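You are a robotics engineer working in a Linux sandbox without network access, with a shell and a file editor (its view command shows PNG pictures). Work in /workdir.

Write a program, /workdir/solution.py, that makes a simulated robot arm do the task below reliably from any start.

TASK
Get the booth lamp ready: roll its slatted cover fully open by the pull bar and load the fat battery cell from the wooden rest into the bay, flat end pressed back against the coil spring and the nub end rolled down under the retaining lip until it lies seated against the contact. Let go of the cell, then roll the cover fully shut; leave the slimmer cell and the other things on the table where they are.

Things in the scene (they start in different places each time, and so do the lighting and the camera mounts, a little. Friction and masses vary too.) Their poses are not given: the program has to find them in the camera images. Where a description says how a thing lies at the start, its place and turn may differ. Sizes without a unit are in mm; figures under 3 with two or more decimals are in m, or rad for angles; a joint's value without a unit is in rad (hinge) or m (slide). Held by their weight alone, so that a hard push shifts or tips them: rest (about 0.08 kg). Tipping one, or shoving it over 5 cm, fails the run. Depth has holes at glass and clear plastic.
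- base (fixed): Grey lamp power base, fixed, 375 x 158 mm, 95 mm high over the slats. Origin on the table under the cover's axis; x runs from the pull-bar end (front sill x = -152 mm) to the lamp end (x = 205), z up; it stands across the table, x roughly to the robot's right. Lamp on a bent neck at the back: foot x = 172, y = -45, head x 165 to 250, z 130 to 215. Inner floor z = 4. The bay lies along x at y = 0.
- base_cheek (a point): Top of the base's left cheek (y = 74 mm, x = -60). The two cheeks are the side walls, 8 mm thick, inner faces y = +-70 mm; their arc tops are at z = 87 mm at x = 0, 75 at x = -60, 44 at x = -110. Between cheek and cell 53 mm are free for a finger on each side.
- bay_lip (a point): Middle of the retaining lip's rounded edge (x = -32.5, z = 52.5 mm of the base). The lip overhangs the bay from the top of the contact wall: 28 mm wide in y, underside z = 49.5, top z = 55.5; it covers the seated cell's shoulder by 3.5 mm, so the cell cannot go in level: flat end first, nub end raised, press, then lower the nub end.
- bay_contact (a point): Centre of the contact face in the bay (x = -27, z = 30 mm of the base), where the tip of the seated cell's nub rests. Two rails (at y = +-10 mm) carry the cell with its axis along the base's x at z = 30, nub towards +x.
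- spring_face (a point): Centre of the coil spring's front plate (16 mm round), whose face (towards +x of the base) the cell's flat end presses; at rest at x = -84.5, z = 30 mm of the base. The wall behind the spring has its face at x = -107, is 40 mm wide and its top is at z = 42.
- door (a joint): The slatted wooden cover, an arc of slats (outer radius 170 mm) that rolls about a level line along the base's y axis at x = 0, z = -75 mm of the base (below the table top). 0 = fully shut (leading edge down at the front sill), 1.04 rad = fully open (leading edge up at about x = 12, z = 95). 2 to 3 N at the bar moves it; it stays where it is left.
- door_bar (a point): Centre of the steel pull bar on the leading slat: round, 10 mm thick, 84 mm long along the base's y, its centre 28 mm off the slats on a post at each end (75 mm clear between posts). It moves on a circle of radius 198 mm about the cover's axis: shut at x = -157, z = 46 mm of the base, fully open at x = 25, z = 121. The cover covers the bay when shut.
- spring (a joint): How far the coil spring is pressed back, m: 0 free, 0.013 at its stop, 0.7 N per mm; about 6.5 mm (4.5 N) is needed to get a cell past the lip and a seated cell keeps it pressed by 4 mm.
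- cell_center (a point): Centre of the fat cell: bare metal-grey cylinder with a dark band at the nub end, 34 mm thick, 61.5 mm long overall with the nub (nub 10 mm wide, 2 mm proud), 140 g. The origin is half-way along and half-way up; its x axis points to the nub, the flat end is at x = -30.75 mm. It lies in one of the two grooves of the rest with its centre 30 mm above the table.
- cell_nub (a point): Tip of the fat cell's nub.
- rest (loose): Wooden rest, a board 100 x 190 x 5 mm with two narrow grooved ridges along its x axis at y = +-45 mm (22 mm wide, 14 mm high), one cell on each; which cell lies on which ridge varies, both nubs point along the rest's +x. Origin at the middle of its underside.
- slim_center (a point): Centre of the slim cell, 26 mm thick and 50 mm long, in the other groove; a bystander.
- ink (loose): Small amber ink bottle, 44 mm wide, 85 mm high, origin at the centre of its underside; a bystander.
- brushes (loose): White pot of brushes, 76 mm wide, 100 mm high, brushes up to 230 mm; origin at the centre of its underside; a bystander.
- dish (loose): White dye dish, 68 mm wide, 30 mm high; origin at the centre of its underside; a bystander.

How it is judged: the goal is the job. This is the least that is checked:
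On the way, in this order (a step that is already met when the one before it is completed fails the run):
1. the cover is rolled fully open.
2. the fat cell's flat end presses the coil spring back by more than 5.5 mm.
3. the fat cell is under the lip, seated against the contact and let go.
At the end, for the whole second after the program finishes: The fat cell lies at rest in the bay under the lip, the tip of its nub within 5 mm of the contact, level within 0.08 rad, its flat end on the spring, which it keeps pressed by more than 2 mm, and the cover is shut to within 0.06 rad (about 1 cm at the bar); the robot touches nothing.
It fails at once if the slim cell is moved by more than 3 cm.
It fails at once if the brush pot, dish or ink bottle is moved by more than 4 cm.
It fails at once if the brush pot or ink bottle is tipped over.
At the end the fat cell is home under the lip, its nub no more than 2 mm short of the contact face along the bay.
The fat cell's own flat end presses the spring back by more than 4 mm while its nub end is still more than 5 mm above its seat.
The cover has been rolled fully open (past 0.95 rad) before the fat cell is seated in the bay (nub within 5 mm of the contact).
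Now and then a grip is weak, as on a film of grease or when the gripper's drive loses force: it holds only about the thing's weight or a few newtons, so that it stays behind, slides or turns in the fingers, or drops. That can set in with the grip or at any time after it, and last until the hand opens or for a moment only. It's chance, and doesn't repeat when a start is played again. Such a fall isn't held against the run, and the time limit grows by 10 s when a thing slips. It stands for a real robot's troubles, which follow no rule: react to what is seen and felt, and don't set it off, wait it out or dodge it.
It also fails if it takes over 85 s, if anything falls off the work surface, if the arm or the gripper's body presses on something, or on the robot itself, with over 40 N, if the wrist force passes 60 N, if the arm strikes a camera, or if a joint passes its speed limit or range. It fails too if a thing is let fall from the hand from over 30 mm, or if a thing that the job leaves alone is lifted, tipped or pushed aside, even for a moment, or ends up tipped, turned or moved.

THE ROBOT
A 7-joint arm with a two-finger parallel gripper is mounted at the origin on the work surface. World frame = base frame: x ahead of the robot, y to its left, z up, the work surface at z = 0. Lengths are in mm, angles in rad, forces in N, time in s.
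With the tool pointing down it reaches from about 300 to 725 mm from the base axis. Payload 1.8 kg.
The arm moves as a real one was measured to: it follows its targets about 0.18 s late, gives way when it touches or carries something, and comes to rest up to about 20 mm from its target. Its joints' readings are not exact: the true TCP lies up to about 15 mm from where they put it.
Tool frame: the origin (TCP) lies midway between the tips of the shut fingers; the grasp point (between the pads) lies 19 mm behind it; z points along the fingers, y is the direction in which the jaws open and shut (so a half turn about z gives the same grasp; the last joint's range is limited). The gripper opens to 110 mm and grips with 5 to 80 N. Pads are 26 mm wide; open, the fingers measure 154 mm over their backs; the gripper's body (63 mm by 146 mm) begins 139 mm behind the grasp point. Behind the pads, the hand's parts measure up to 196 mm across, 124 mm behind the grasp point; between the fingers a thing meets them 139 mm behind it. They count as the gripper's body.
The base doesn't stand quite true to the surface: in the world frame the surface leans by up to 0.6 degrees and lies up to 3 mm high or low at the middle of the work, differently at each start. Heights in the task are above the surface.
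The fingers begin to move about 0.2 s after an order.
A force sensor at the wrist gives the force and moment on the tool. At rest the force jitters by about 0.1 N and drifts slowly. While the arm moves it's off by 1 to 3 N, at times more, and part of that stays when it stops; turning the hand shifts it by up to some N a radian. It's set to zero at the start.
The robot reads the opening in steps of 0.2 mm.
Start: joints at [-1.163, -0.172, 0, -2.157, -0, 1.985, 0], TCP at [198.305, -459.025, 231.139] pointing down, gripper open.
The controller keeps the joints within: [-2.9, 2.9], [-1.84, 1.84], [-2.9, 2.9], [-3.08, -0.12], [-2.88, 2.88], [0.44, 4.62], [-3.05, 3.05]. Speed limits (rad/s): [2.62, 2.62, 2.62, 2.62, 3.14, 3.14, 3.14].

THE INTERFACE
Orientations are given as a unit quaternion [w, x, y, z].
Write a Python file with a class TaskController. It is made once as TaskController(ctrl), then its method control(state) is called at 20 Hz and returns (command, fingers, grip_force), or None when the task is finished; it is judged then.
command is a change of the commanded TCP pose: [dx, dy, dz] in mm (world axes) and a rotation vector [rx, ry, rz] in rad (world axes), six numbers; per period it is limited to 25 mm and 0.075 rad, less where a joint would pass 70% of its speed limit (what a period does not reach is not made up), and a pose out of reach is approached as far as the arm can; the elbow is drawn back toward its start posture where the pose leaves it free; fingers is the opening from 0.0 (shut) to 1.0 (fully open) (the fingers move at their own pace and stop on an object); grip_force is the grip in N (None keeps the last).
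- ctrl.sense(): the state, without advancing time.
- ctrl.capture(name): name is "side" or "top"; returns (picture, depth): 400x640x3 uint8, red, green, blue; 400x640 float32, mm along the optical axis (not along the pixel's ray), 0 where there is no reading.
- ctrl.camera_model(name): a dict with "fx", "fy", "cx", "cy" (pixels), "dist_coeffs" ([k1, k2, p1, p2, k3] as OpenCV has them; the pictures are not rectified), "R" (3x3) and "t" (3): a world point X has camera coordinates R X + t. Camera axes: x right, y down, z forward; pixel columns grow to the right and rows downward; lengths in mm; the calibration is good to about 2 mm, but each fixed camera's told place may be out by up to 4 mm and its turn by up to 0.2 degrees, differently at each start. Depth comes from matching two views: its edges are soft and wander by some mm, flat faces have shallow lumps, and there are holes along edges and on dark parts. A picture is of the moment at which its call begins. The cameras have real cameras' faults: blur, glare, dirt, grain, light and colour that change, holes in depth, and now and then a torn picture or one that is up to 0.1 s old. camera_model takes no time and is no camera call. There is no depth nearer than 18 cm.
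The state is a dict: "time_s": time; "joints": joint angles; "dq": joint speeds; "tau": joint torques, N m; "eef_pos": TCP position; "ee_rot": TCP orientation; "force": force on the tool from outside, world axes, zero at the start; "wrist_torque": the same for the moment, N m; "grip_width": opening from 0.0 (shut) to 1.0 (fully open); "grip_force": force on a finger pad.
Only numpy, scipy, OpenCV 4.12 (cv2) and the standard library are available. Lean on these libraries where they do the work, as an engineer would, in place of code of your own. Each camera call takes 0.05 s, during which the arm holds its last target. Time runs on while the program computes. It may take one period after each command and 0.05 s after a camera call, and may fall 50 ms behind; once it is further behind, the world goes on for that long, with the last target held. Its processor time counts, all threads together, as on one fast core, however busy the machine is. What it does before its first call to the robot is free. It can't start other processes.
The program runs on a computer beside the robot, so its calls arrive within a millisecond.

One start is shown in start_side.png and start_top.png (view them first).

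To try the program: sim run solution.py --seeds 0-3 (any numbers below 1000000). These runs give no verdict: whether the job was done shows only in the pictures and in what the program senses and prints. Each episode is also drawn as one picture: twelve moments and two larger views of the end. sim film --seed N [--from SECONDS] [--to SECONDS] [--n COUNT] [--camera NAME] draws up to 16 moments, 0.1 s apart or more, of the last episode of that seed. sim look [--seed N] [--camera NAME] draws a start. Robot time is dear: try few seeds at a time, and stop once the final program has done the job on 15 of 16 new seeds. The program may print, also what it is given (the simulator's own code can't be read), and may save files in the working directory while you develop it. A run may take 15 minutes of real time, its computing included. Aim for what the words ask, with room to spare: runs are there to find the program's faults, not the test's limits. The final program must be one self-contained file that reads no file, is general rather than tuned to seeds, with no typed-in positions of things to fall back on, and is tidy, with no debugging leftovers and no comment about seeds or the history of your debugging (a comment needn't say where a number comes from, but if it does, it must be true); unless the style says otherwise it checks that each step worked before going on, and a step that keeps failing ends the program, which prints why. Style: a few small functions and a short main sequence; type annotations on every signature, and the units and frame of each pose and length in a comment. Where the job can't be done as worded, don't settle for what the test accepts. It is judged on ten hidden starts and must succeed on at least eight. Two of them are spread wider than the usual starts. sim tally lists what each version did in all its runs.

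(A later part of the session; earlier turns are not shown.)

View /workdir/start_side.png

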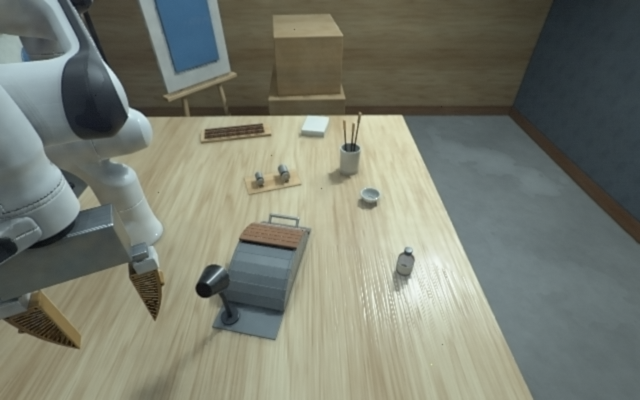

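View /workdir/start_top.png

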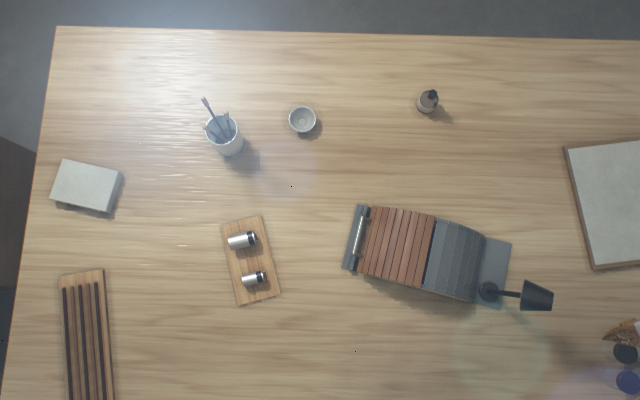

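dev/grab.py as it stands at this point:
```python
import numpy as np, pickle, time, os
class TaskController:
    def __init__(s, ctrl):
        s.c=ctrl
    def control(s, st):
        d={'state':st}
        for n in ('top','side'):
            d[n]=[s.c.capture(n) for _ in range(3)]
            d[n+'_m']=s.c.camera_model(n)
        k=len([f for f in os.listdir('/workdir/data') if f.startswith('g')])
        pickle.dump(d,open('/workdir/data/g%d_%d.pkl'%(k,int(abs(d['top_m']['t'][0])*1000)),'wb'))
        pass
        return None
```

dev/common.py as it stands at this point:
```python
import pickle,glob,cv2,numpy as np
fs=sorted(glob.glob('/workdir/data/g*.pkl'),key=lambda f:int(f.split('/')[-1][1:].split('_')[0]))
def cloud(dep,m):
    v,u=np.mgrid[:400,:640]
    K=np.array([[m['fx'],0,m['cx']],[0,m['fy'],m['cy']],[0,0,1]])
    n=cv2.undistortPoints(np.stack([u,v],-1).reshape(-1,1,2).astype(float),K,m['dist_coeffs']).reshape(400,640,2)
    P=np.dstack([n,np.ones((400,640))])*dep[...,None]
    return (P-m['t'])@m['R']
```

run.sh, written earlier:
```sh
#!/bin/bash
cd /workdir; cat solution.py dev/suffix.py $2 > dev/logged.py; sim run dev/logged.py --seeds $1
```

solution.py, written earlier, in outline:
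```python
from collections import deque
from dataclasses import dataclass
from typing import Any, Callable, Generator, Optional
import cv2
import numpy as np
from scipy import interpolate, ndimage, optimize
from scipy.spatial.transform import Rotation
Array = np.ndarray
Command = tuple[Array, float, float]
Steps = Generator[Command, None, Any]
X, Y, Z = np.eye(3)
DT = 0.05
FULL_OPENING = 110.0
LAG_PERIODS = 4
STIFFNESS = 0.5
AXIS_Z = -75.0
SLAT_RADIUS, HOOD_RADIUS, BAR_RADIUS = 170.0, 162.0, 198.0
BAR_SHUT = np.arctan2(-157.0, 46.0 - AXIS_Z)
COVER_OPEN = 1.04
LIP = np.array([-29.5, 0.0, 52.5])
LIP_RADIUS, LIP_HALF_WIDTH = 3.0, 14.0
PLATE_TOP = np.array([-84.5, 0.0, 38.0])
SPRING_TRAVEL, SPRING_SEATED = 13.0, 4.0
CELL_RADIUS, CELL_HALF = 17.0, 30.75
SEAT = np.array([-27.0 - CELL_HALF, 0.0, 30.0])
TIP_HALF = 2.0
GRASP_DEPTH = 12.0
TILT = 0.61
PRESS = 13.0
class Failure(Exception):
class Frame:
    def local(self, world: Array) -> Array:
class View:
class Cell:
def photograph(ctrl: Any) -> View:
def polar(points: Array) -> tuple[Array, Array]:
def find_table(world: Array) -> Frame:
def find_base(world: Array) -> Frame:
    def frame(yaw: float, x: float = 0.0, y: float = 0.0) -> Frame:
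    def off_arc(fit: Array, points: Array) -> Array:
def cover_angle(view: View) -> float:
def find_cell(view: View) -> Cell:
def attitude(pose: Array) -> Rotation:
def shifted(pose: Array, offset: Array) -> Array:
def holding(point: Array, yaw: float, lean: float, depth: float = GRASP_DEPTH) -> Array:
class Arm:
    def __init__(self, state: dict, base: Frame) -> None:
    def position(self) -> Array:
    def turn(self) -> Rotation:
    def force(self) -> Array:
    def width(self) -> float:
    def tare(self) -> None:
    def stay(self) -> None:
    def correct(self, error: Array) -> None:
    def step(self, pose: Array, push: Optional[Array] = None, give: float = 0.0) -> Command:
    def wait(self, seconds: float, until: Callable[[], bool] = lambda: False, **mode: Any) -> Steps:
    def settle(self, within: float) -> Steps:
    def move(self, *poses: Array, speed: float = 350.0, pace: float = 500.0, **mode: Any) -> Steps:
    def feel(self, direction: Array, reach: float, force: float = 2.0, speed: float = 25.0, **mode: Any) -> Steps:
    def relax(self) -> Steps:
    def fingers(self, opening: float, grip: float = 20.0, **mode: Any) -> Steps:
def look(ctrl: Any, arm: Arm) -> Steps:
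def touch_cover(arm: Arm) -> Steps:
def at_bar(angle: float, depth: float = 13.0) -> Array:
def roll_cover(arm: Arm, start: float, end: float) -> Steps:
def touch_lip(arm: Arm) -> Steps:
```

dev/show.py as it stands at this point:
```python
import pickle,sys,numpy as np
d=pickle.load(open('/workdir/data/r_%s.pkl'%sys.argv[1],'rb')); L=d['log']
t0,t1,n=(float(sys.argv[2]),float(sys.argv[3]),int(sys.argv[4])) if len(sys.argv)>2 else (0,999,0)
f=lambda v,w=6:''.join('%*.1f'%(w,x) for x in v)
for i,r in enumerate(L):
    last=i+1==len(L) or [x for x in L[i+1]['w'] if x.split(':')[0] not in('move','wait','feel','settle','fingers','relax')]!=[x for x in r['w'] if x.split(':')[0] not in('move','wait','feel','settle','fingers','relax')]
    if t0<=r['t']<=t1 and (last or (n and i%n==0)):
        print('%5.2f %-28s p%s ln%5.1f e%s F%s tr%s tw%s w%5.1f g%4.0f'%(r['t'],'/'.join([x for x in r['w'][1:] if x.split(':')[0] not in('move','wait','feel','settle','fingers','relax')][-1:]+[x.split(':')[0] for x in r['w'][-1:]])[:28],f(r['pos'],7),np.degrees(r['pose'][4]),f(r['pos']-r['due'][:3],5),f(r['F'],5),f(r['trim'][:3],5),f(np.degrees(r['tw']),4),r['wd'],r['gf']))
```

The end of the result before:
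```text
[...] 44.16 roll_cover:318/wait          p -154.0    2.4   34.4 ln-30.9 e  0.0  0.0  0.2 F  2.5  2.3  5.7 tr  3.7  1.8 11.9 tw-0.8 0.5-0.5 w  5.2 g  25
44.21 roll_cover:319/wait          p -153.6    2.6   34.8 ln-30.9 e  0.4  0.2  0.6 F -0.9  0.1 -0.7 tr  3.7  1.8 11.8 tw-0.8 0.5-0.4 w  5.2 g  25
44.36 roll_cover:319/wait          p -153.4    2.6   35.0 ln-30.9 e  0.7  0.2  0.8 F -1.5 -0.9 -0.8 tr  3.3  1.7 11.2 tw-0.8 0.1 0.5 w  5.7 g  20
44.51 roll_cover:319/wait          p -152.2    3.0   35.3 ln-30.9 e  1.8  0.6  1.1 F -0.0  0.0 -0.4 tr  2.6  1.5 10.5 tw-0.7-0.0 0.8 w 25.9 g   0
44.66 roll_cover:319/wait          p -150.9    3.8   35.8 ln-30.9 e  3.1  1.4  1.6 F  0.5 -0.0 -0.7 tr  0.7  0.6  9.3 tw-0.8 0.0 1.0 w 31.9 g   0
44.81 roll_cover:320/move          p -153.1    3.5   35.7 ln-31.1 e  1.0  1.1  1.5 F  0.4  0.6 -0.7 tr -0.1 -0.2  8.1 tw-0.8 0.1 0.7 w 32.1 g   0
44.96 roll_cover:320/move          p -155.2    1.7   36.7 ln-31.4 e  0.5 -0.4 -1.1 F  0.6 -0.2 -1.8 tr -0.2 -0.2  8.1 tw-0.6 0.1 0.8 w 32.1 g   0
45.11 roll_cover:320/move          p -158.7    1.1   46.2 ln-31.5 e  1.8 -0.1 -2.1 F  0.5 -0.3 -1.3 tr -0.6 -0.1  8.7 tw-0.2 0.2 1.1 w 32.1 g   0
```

```bash
cd /workdir; sim tally | tail -4; cat > dev/ana.py <<'E'
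import pickle,sys,numpy as np,cv2
sys.path.insert(0,'/workdir'); import solution as S
from scipy.spatial.transform import Rotation as Rot
from scipy import ndimage
np.set_printoptions(precision=1,suppress=True,linewidth=200)
class C:
    def __init__(s,fr,m): s.fr=list(fr); s.m=m
    def capture(s,n): return s.fr.pop(0)[2]
    def camera_model(s,n): return s.m
def views(d):
    base=S.Frame(Rot.from_quat(d['base'][0]),d['base'][1]); fr=[f for f in d['frames'] if f[1]=='top']; out=[]
    for i in range(0,len(fr)-3,4):
        v=S.photograph(C(fr[i:i+4],d['m'])); out.append((fr[i][0],S.View(v.grey,base.local(v.points),base.local(v.eye)),np.mean([f[2][0] for f in fr[i:i+4]],0).astype(np.uint8)))
    return base,out
def px(d,base,p):
    m=d['m']; c=m['R']@(base.turn.apply(p)+base.origin)+m['t']; return int(c[0]/c[2]*m['fx']+m['cx']),int(c[1]/c[2]*m['fy']+m['cy'])
if __name__=='__main__':
  rows=[]
  for tag in sys.argv[1:]:
    d=pickle.load(open('/workdir/data/r_%s.pkl'%tag,'rb')); base,V=views(d); row=[]
    u,v=px(d,base,np.array([-230,-30,30.]))
    for t,w,im in V[1:][-3:]:
        h=cv2.applyColorMap(np.clip(w.points[...,2]*3,0,255).astype(np.uint8),cv2.COLORMAP_TURBO)
        crop=lambda a:cv2.resize(cv2.getRectSubPix(a,(280,140),(u,v)),None,fx=2.3,fy=2.3,interpolation=cv2.INTER_CUBIC)
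        row.append(np.vstack([crop(im[...,::-1].copy()),crop(h)]) if len(sys.argv)<4 else crop(im[...,::-1].copy())); cv2.putText(row[-1],'%s %.1f'%(tag,t),(5,20),0,.7,(0,0,255),2)
    rows.append(np.hstack(row+[row[0]*0]*(3-len(row))))
  cv2.imwrite('/workdir/pics/d.png',np.vstack(rows))
E
python3 dev/ana.py 172896
```

View /workdir/pics/d.png

```text
version 3, dev/exp1.py: 1 runs, on seeds 1; peak wrist force 16 N, highest fall 0 mm, largest shift of a thing to be left alone 0 mm
version 4, dev/logged.py: 1 runs, on seeds 1; peak wrist force 14 N, highest fall 0 mm, largest shift of a thing to be left alone 1 mm
version 5, dev/logged.py: 1 runs, on seeds 1; peak wrist force 21 N, highest fall 0 mm, largest shift of a thing to be left alone 1 mm
The program as it stands hasn't run.
```

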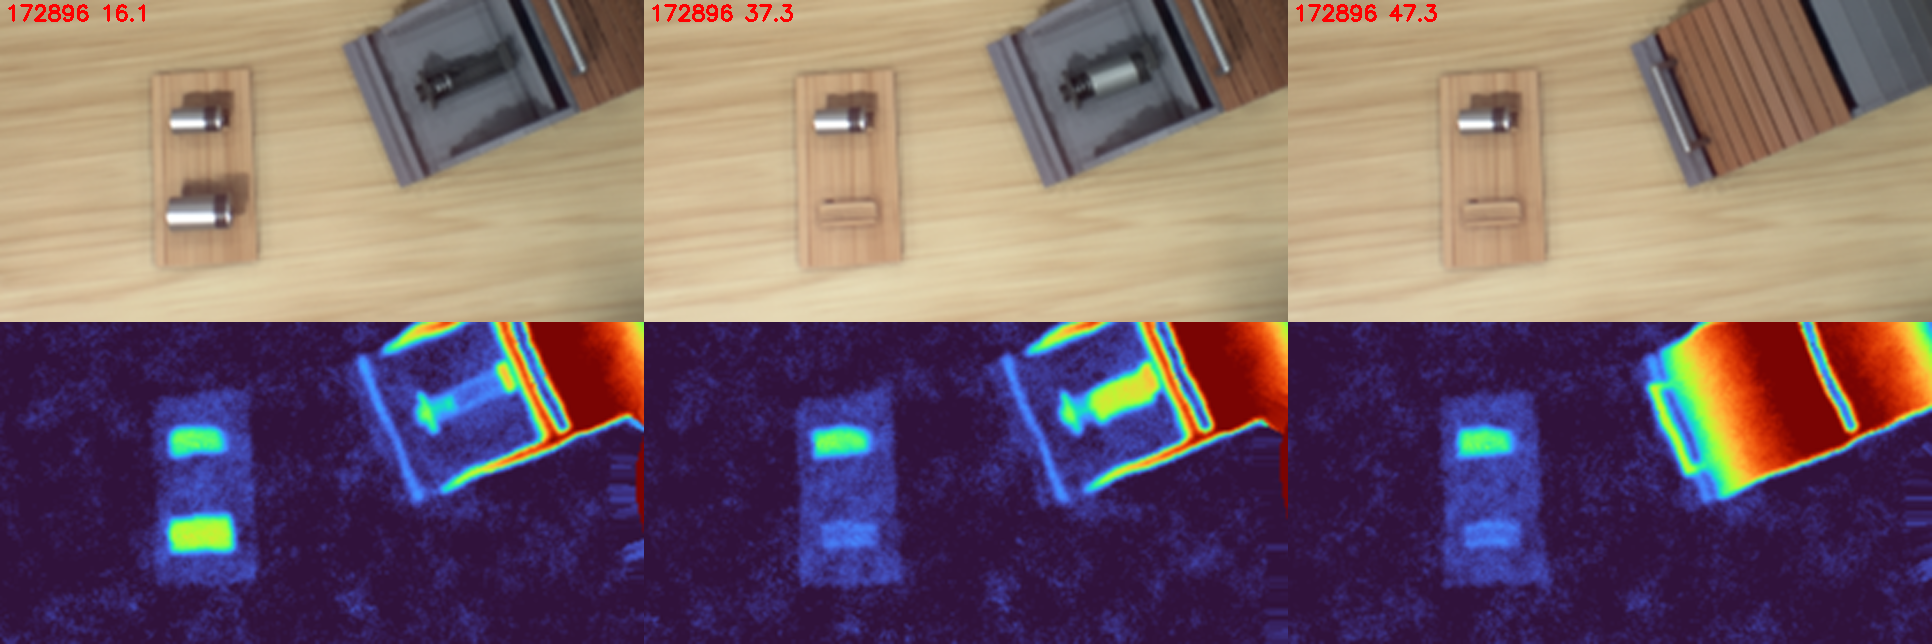

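```bash
cd /workdir; dev/run.sh 2-7; sim tally | tail -2
```

```text
seed 2: ran (51.99 s, 0.14 s of it while the program computed)
  peaks (forces smoothed over 0.04 s; joint_speed as a share of its limit): {'wrist_N': 19.16, 'joint_speed': 0.35}
  printed:
    cover 1.0292774687057367
    travel [ 9.8 -1.2  0.2] [-50.7  -0.2  18. ] [-3.3  0.5  2. ]
    cover -0.00010891450209926656
    tag 53358 error [7.8 4.6 1.4]
seed 3: ran (50.77 s, 0.17 s of it while the program computed)
  peaks (forces smoothed over 0.04 s; joint_speed as a share of its limit): {'wrist_N': 19.1, 'joint_speed': 0.4}
  printed:
    cover 1.0343805846199907
    travel [ 9.7  1.5 -0.1] [-52.3  -0.2  17.6] [-3.3 -1.5  3.7]
    cover 0.006291369690972992
    tag 101404 error [ 8.2  2.7 -0.7]
seed 4: ran (49.44 s, 0.19 s of it while the program computed)
  peaks (forces smoothed over 0.04 s; joint_speed as a share of its limit): {'wrist_N': 18.83, 'joint_speed': 0.35}
  printed:
    cover 1.0390613974480114
    travel [10.  -0.4  0.3] [-47.7   0.5  17.7] [-3.2  0.3  2.6]
    cover 0.00881454714016966
    tag 118066 error [ 7.8  5.6 13.6]
seed 5: ran (48.33 s, 0.12 s of it while the program computed)
  peaks (forces smoothed over 0.04 s; joint_speed as a share of its limit): {'wrist_N': 20.2, 'joint_speed': 0.43}
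  printed:
    cover 1.0341161906806091
    travel [ 9.6 -0.7  0.4] [-47.7   0.5  18. ] [-3.6  0.8  2.4]
    cover -0.0018211103081714475
    tag 106950 error [7.5 3.5 3.3]
seed 6: ran (49.47 s, 0.07 s of it while the program computed)
  peaks (forces smoothed over 0.04 s; joint_speed as a share of its limit): {'wrist_N': 18.81, 'joint_speed': 0.42}
  printed:
    cover 1.030888992671292
    travel [ 9.8  2.2 -0.2] [-52.8   0.8  17.2] [-3.3 -0.4  2.4]
    cover 0.008306935579233232
    tag 116976 error [10.3  1.9 -0. ]
seed 7: ran (50.08 s, 0.12 s of it while the program computed)
  peaks (forces smoothed over 0.04 s; joint_speed as a share of its limit): {'wrist_N': 18.24, 'joint_speed': 0.34}
  printed:
    cover 1.0436038811415569
    travel [ 9.9 -0.1 -0.2] [-53.7  -0.3  17.2] [-3.3 -0.9  2.1]
    cover 0.0077161350965697095
    tag 68960 error [8.1 3.9 8.2]
seed 2 drawn, picture: /workdir/pics/film_21_2.png
seed 3 drawn, picture: /workdir/pics/film_21_3.png
seed 4 drawn, picture: /workdir/pics/film_21_4.png
seed 5 drawn, picture: /workdir/pics/film_21_5.png
seed 6 drawn, picture: /workdir/pics/film_21_6.png
seed 7 drawn, picture: /workdir/pics/film_21_7.png
6 run
version 5, dev/logged.py: 7 runs, on seeds 1-7; peak wrist force 21 N, highest fall 0 mm, largest shift of a thing to be left alone 2 mm
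The program as it stands hasn't run.
```

```bash
cd /workdir; cat > dev/m.py <<'E'
import pickle,numpy as np,sys
from scipy.spatial.transform import Rotation as Rot
np.set_printoptions(precision=1,suppress=True,linewidth=200)
for tag in sys.argv[1:]:
    d=pickle.load(open('data/r_%s.pkl'%tag,'rb')); L=d['log']; R=Rot.from_quat(d['base'][0]); o=d['base'][1]
    c=[r for r in L if any('pick_cell' in x for x in r['w']) and any('fingers' in x for x in r['w'])]
    w=R.apply(c[0]['pos'])+o; lip=[r for r in L if any('pick_cell' in x for x in r['w'])][0]['err']
    bar=[r for r in L if any('roll_cover' in x for x in r['w']) and any('relax' in x for x in r['w'])]
    print(tag,'base',o,'cell',w,'daz %.2f'%(np.arctan2(w[1],w[0])-np.arctan2(o[1],o[0])),'err',lip,'lipcorr',L[-1]['err']-lip,'bar',bar[0]['pos'],bar[-1]['pos'])
    print('   miss',c[3]['pos']-c[3]['pose'][:3],'Fy',np.array([r['F'][1] for r in c]),'wd',np.array([r['wd'] for r in c[3:]]))
E
python3 dev/m.py 172896 53358 101404 118066 106950 116976 68960
```

```text
172896 base [451.4 -32.9  -0.5] cell [333.3 304.2  19.9] daz 0.81 err [12.4  0.6  4.3] lipcorr [-1.6  0.   2.3] bar [ 26.5  -2.4 106.7] [-154.     2.4   34.4]
   miss [ 0.3 -0.6  0.4] Fy [ 0.   0.1 -0.1  0.2  0.1  0.   0.  -0.   0.3  0.2] wd [62.  62.  53.  36.1 30.9 30.9 30.9]
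53358 base [570.2 -72.3   1. ] cell [580.2 363.1  21.4] daz 0.69 err [8.4 4.6 0.6] lipcorr [-0.6  0.   0.8] bar [ 27.6  -5.4 107.5] [-151.4    4.6   36.6]
   miss [0.3 1.1 0. ] Fy [ 0.   0.1  0.1  0.   0.1 -0.1  0.3  0.2 -0.2  0. ] wd [62.  62.  53.  36.1 30.6 30.6 30.6]
101404 base [552.4 -64.2   0.5] cell [539.4 361.7  17.7] daz 0.71 err [7.7 2.7 0.1] lipcorr [ 0.5  0.  -0.8] bar [ 27.   -4.2 106.8] [-153.4    4.7   36.1]
   miss [-0.3  0.3 -0.8] Fy [-0.  -0.1 -0.1 -0.  -0.1 -0.   0.6  0.4  0.   0.4] wd [62.  62.  53.  36.1 30.6 30.6 30.6]
118066 base [ 566.2 -194.    -1. ] cell [440.8 205.7  18.6] daz 0.77 err [11.   5.6  9. ] lipcorr [-3.2  0.   4.5] bar [ 25.9  -2.5 106.7] [-153.3    3.9   35.8]
   miss [-1.6 -0.7  1.1] Fy [-0.   0.   0.2  0.1  0.3  0.1  1.7  0.5  0.8  1.1] wd [62.  62.  53.  36.1 30.9 30.9 30.9]
106950 base [445.  -84.1  -0.8] cell [376.4 253.5  20.4] daz 0.78 err [8.6 3.5 1.7] lipcorr [-1.1  0.   1.6] bar [ 26.3  -2.9 106. ] [-153.6    3.1   34.9]
   miss [ 0.1 -1.   0.3] Fy [-0.   0.2  0.1 -0.  -0.1 -0.3  1.4  0.2  0.2  0.5] wd [62.  62.  53.  36.1 30.6 30.6 30.6]
116976 base [ 503.1 -170.1    5.6] cell [521.5 262.9  22.6] daz 0.79 err [10.2  1.9  0.2] lipcorr [ 0.2  0.  -0.2] bar [ 26.9  -4.3 106.7] [-153.9    5.    35.5]
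   miss [-0.5  0.3 -0.8] Fy [ 0.   0.1  0.  -0.1 -0.1  0.  -0.1  0.1  0.3  0.6] wd [62.  62.  53.  36.1 30.6 30.6 30.6]
68960 base [ 598.1 -145.8   -2.5] cell [473.3 214.5  17.4] daz 0.66 err [9.6 3.9 6.1] lipcorr [-1.5  0.   2.1] bar [ 26.4  -4.9 106.6] [-153.1    6.3   36.2]
   miss [-0.7  0.2 -0.3] Fy [ 0.  -0.1 -0.3 -0.3 -0.5 -0.3  0.4 -0.2 -0.3  0.2] wd [62.  62.  53.  36.1 30.6 30.6 30.6]
```

```bash
cd /workdir; sed -i 's/range(3)/range(4)/' dev/grab.py; sim run dev/grab.py --seeds 12-43 | tail -1; cat > dev/m.py <<'E'
from common import *
import sys; sys.path.insert(0,'/workdir'); import solution as S
from ana import C
np.set_printoptions(precision=1,suppress=True,linewidth=200)
ims=[]
for f in fs:
    d=pickle.load(open(f,'rb')); m=d['top_m']; fr=(d['top']*2)[:4]
    v=S.photograph(C([(0,0,x) for x in fr],m)); b=S.find_base(v.points); W=v.points; v=S.View(v.grey,b.local(v.points),b.local(v.eye)); c=S.find_cell(v)
    p=v.points; tall=p[(p[...,2]>110)&(p[...,2]<260)]-c.centre; e=np.array([np.cos(c.yaw),np.sin(c.yaw)]); s=tall[:,:2]@e; t=tall[:,:2]@[-e[1],e[0]]
    gap=np.hypot(np.maximum(abs(s)-32,0),np.maximum(abs(t)-74,0)); k=np.argsort(gap)[2]
    w=b.turn.apply(c.centre)+b.origin; cc=m['R']@w+m['t']; u,vv=int(cc[0]/cc[2]*m['fx']+m['cx']),int(cc[1]/cc[2]*m['fy']+m['cy'])
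    seen=sum((x[1]>0)*1 for x in fr)
    print(f[14:18],b.origin,'%.0f'%b.turn.as_euler('xyz',degrees=True)[2],'cover %.2f'%S.cover_angle(v),'cell',w,'%.0f'%np.degrees(c.yaw),'gap %.0f'%gap[k],np.r_[s[k],t[k],tall[k,2]+30],'holes',(seen[vv-8:vv+8,u-13:u+13]==0).sum(),(seen==0).mean().round(3))
    h=cv2.applyColorMap(np.clip(p[...,2]*4,0,255).astype(np.uint8),cv2.COLORMAP_TURBO); h[seen==0]=0
    ims.append(cv2.resize(np.hstack([cv2.getRectSubPix(x,(60,60),(u,vv)) for x in (fr[0][0][...,::-1].copy(),h)]),None,fx=2.7,fy=2.7,interpolation=0))
ims+=[ims[0]*0]*(-len(ims)%6)
cv2.imwrite('pics/d.png',np.vstack([np.hstack(ims[i:i+6]) for i in range(0,len(ims),6)]))
E
python3 dev/m.py
```

View /workdir/pics/d.png

```text
32 run
g0_9 [ 523.9 -249.8    1.4] -106 cover 0.19 cell [525.  223.   33.6] 24 gap 92 [-70.6 157.1 201.8] holes 0 0.024
g1_1 [451.5 -32.6  -0.4] -76 cover 0.04 cell [334.  305.4  31.6] -15 gap 271 [-51.3 344.7 197. ] holes 0 0.019
g2_5 [570.3 -72.6   1. ] -104 cover 0.14 cell [579.6 362.3  34.3] -7 gap 42 [-56.7 107.7 193.2] holes 0 0.018
g3_1 [444.8 -84.1  -0.8] -98 cover 0.16 cell [377.1 253.6  32.1] -12 gap 223 [-197.   224.2  209.6] holes 34 0.028
g4_1 [552.5 -64.2   0.6] -88 cover 0.15 cell [538.5 361.9  30.3] -14 gap 63 [-21.4 136.5 209.5] holes 5 0.026
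g5_1 [ 566.  -193.9   -1. ] -105 cover 0.18 cell [440.9 205.4  29.6] 6 gap 237 [-174.5  263.5  195.9] holes 0 0.023
g6_1 [ 503.1 -169.8    5.6] -94 cover 0.17 cell [520.7 263.1  35.3] 1 gap 95 [-95.2 145.  198.7] holes 0 0.02
g7_6 [ 597.9 -145.8   -2.5] -99 cover 0.17 cell [472.1 215.2  29.2] 24 gap 152 [-83.7 216.7 190.8] holes 0 0.021
g8_1 [ 464.6 -151.5    2.7] -81 cover 0.07 cell [487.6 176.5  31.9] -15 gap 150 [-160.6  150.7  221. ] holes 0 0.03
g9_6 [ 596.  -161.2    2.5] -81 cover 0.10 cell [570.9 318.8  30.6] 7 gap 65 [ 14.1 138.8 189.3] holes 0 0.052
g10_ [512.8 -78.7  -0.9] -102 cover 0.11 cell [380.3 331.2  33.3] 25 gap 195 [ 25.5 268.9 191.6] holes 0 0.021
g11_ [ 495.2 -213.2   -6.1] -107 cover 0.16 cell [395.  228.7  22.4] 5 gap 238 [-181.6  258.5  220.1] holes 0 0.031
g12_ [530.4 -84.   -0.4] -77 cover 0.17 cell [412.  335.6  27.3] -3 gap 211 [-10.5 285.3 183.5] holes 0 0.019
g13_ [563.3   4.9   2.9] -100 cover 0.16 cell [468.1 334.3  31.2] 1 gap 168 [-73.8 236.3 193.7] holes 0 0.021
g14_ [ 598.4 -186.3   -3.8] -106 cover 0.12 cell [486.3 154.7  28.9] 8 gap 183 [-204.3  135.   181.6] holes 0 0.02
g15_ [582.9 -22.7   6.1] -98 cover 0.11 cell [426.8 374.7  38.2] -7 gap 152 [-32.7 225.8 202. ] holes 0 0.021
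g16_ [598.5 -99.4   4.2] -94 cover 0.08 cell [498.5 276.3  31.8] 15 gap 116 [-23.5 189.7 208.5] holes 0 0.019
g17_ [ 599.6 -135.6   -1. ] -94 cover 0.03 cell [454.  302.5  32.7] 12 gap 162 [ -7.1 236.4 225.2] holes 0 0.023
g18_ [546.5 -20.9  -2.6] -104 cover 0.18 cell [433.5 337.9  29.1] 15 gap 129 [-46.7 202.6 206.6] holes 0 0.023
g19_ [497.2 -67.9  -7.2] -105 cover 0.11 cell [431.6 310.4  23. ] 16 gap 166 [-48.1 238.9 195.6] holes 0 0.031
g20_ [ 499.5 -193.1   11. ] -90 cover 0.06 cell [488.6 203.9  37.3] 23 gap 159 [-66.5 229.  223.7] holes 0 0.023
g21_ [493.6 -55.6   8. ] -104 cover 0.11 cell [466.7 353.5  37.3] 0 gap 140 [-48.7 213.1 194.7] holes 0 0.024
g22_ [ 510.3 -265.9    0.5] -84 cover 0.10 cell [412.2 211.1  30. ] 5 gap 209 [-51.7 281.9 205.3] holes 0 0.021
g23_ [ 556.8 -174.3    2.6] -105 cover 0.05 cell [453.  242.3  30.7] 6 gap 190 [-187.7  183.   198.2] holes 0 0.016
g24_ [ 553.4 -184.3   -4.8] -90 cover 0.01 cell [553.4 222.   28.8] -17 gap 87 [-116.8   92.   218.3] holes 0 0.023
g25_ [ 570.7 -157.4   -4.2] -93 cover 0.01 cell [543.6 307.5  24.7] 13 gap 17 [-29.2  91.5 207.3] holes 0 0.024
g26_ [582.  -74.8  -7.3] -83 cover 0.04 cell [503.6 382.2  22. ] -22 gap 105 [-38.5 178.6 196. ] holes 0 0.019
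g27_ [524.1 -59.9   4.6] -96 cover 0.17 cell [438.5 401.1  35.3] -9 gap 202 [-18.1 275.9 220.8] holes 0 0.024
g28_ [530.4 -72.7   1.6] -98 cover 0.11 cell [431.8 306.9  28. ] -2 gap 192 [-125.7  241.5  220.6] holes 0 0.02
g29_ [560.7  32.1   1.5] -106 cover 0.05 cell [401.7 356.4  31. ] 34 gap 217 [ 81.1 285.5 201.3] holes 0 0.023
g30_ [ 497.9 -148.5   -8.9] -88 cover 0.18 cell [519.3 278.5  19. ] -21 gap 77 [-103.5  102.6  189.3] holes 0 0.02
g31_ [ 605.6 -132.     0.1] -91 cover 0.02 cell [487.3 307.   30.7] -9 gap 121 [-91.2 179.1 197.5] holes 0 0.018
g32_ [ 542.8 -222.5   -0. ] -96 cover 0.01 cell [565.8 209.1  30.8] 15 gap 114 [-112.7  155.2  220.9] holes 0 0.02
g33_ [ 483.1 -168.7    3.1] -98 cover 0.05 cell [391.3 218.6  32.7] 11 gap 239 [-65.9 310.5 207.5] holes 0 0.02
g34_ [483.6 -54.8  -3.4] -85 cover 0.16 cell [501.2 327.9  26.9] 11 gap 59 [ 29.6 133.4 206.3] holes 0 0.018
g35_ [ 526.2 -226.4    2.4] -76 cover 0.19 cell [492.4 158.8  34.7] 2 gap 185 [-117.7  238.1  215.6] holes 0 0.02
g36_ [ 590.1 -197.3    4.7] -93 cover 0.08 cell [522.  215.   34.5] 15 gap 104 [-67.1 171.6 219. ] holes 0 0.02
g37_ [ 534.  -220.5   -0.6] -84 cover -0.00 cell [489.5 147.5  26.8] -24 gap 250 [-280.4  102.   193.6] holes 0 0.02
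g38_ [ 493.4 -252.8    2.8] -85 cover 0.14 cell [419.2 156.   29.1] -8 gap 273 [-218.   273.3  210.3] holes 0 0.025
g39_ [ 509.2 -188.     1.7] -96 cover 0.10 cell [501.6 224.1  33.3] -1 gap 120 [-122.4  153.2  212.2] holes 0 0.019
g40_ [ 558.2 -152.5   -2. ] -105 cover 0.05 cell [541.7 248.8  25.3] 9 gap 90 [-106.4  123.7  214.3] holes 0 0.02
g41_ [642.   27.3   2.6] -80 cover 0.17 cell [532.  383.4  29.9] -6 gap 114 [ 14.3 187.8 213. ] holes 0 0.024
g42_ [ 556.  -216.7   -1. ] -84 cover 0.01 cell [493.5 240.5  30.7] 2 gap 149 [-109.2  201.2  183.5] holes 0 0.024
g43_ [ 552.7 -235.3    7.4] -78 cover 0.15 cell [532.6 205.3  36. ] -21 gap 158 [-183.8  118.   193.7] holes 1 0.022
```

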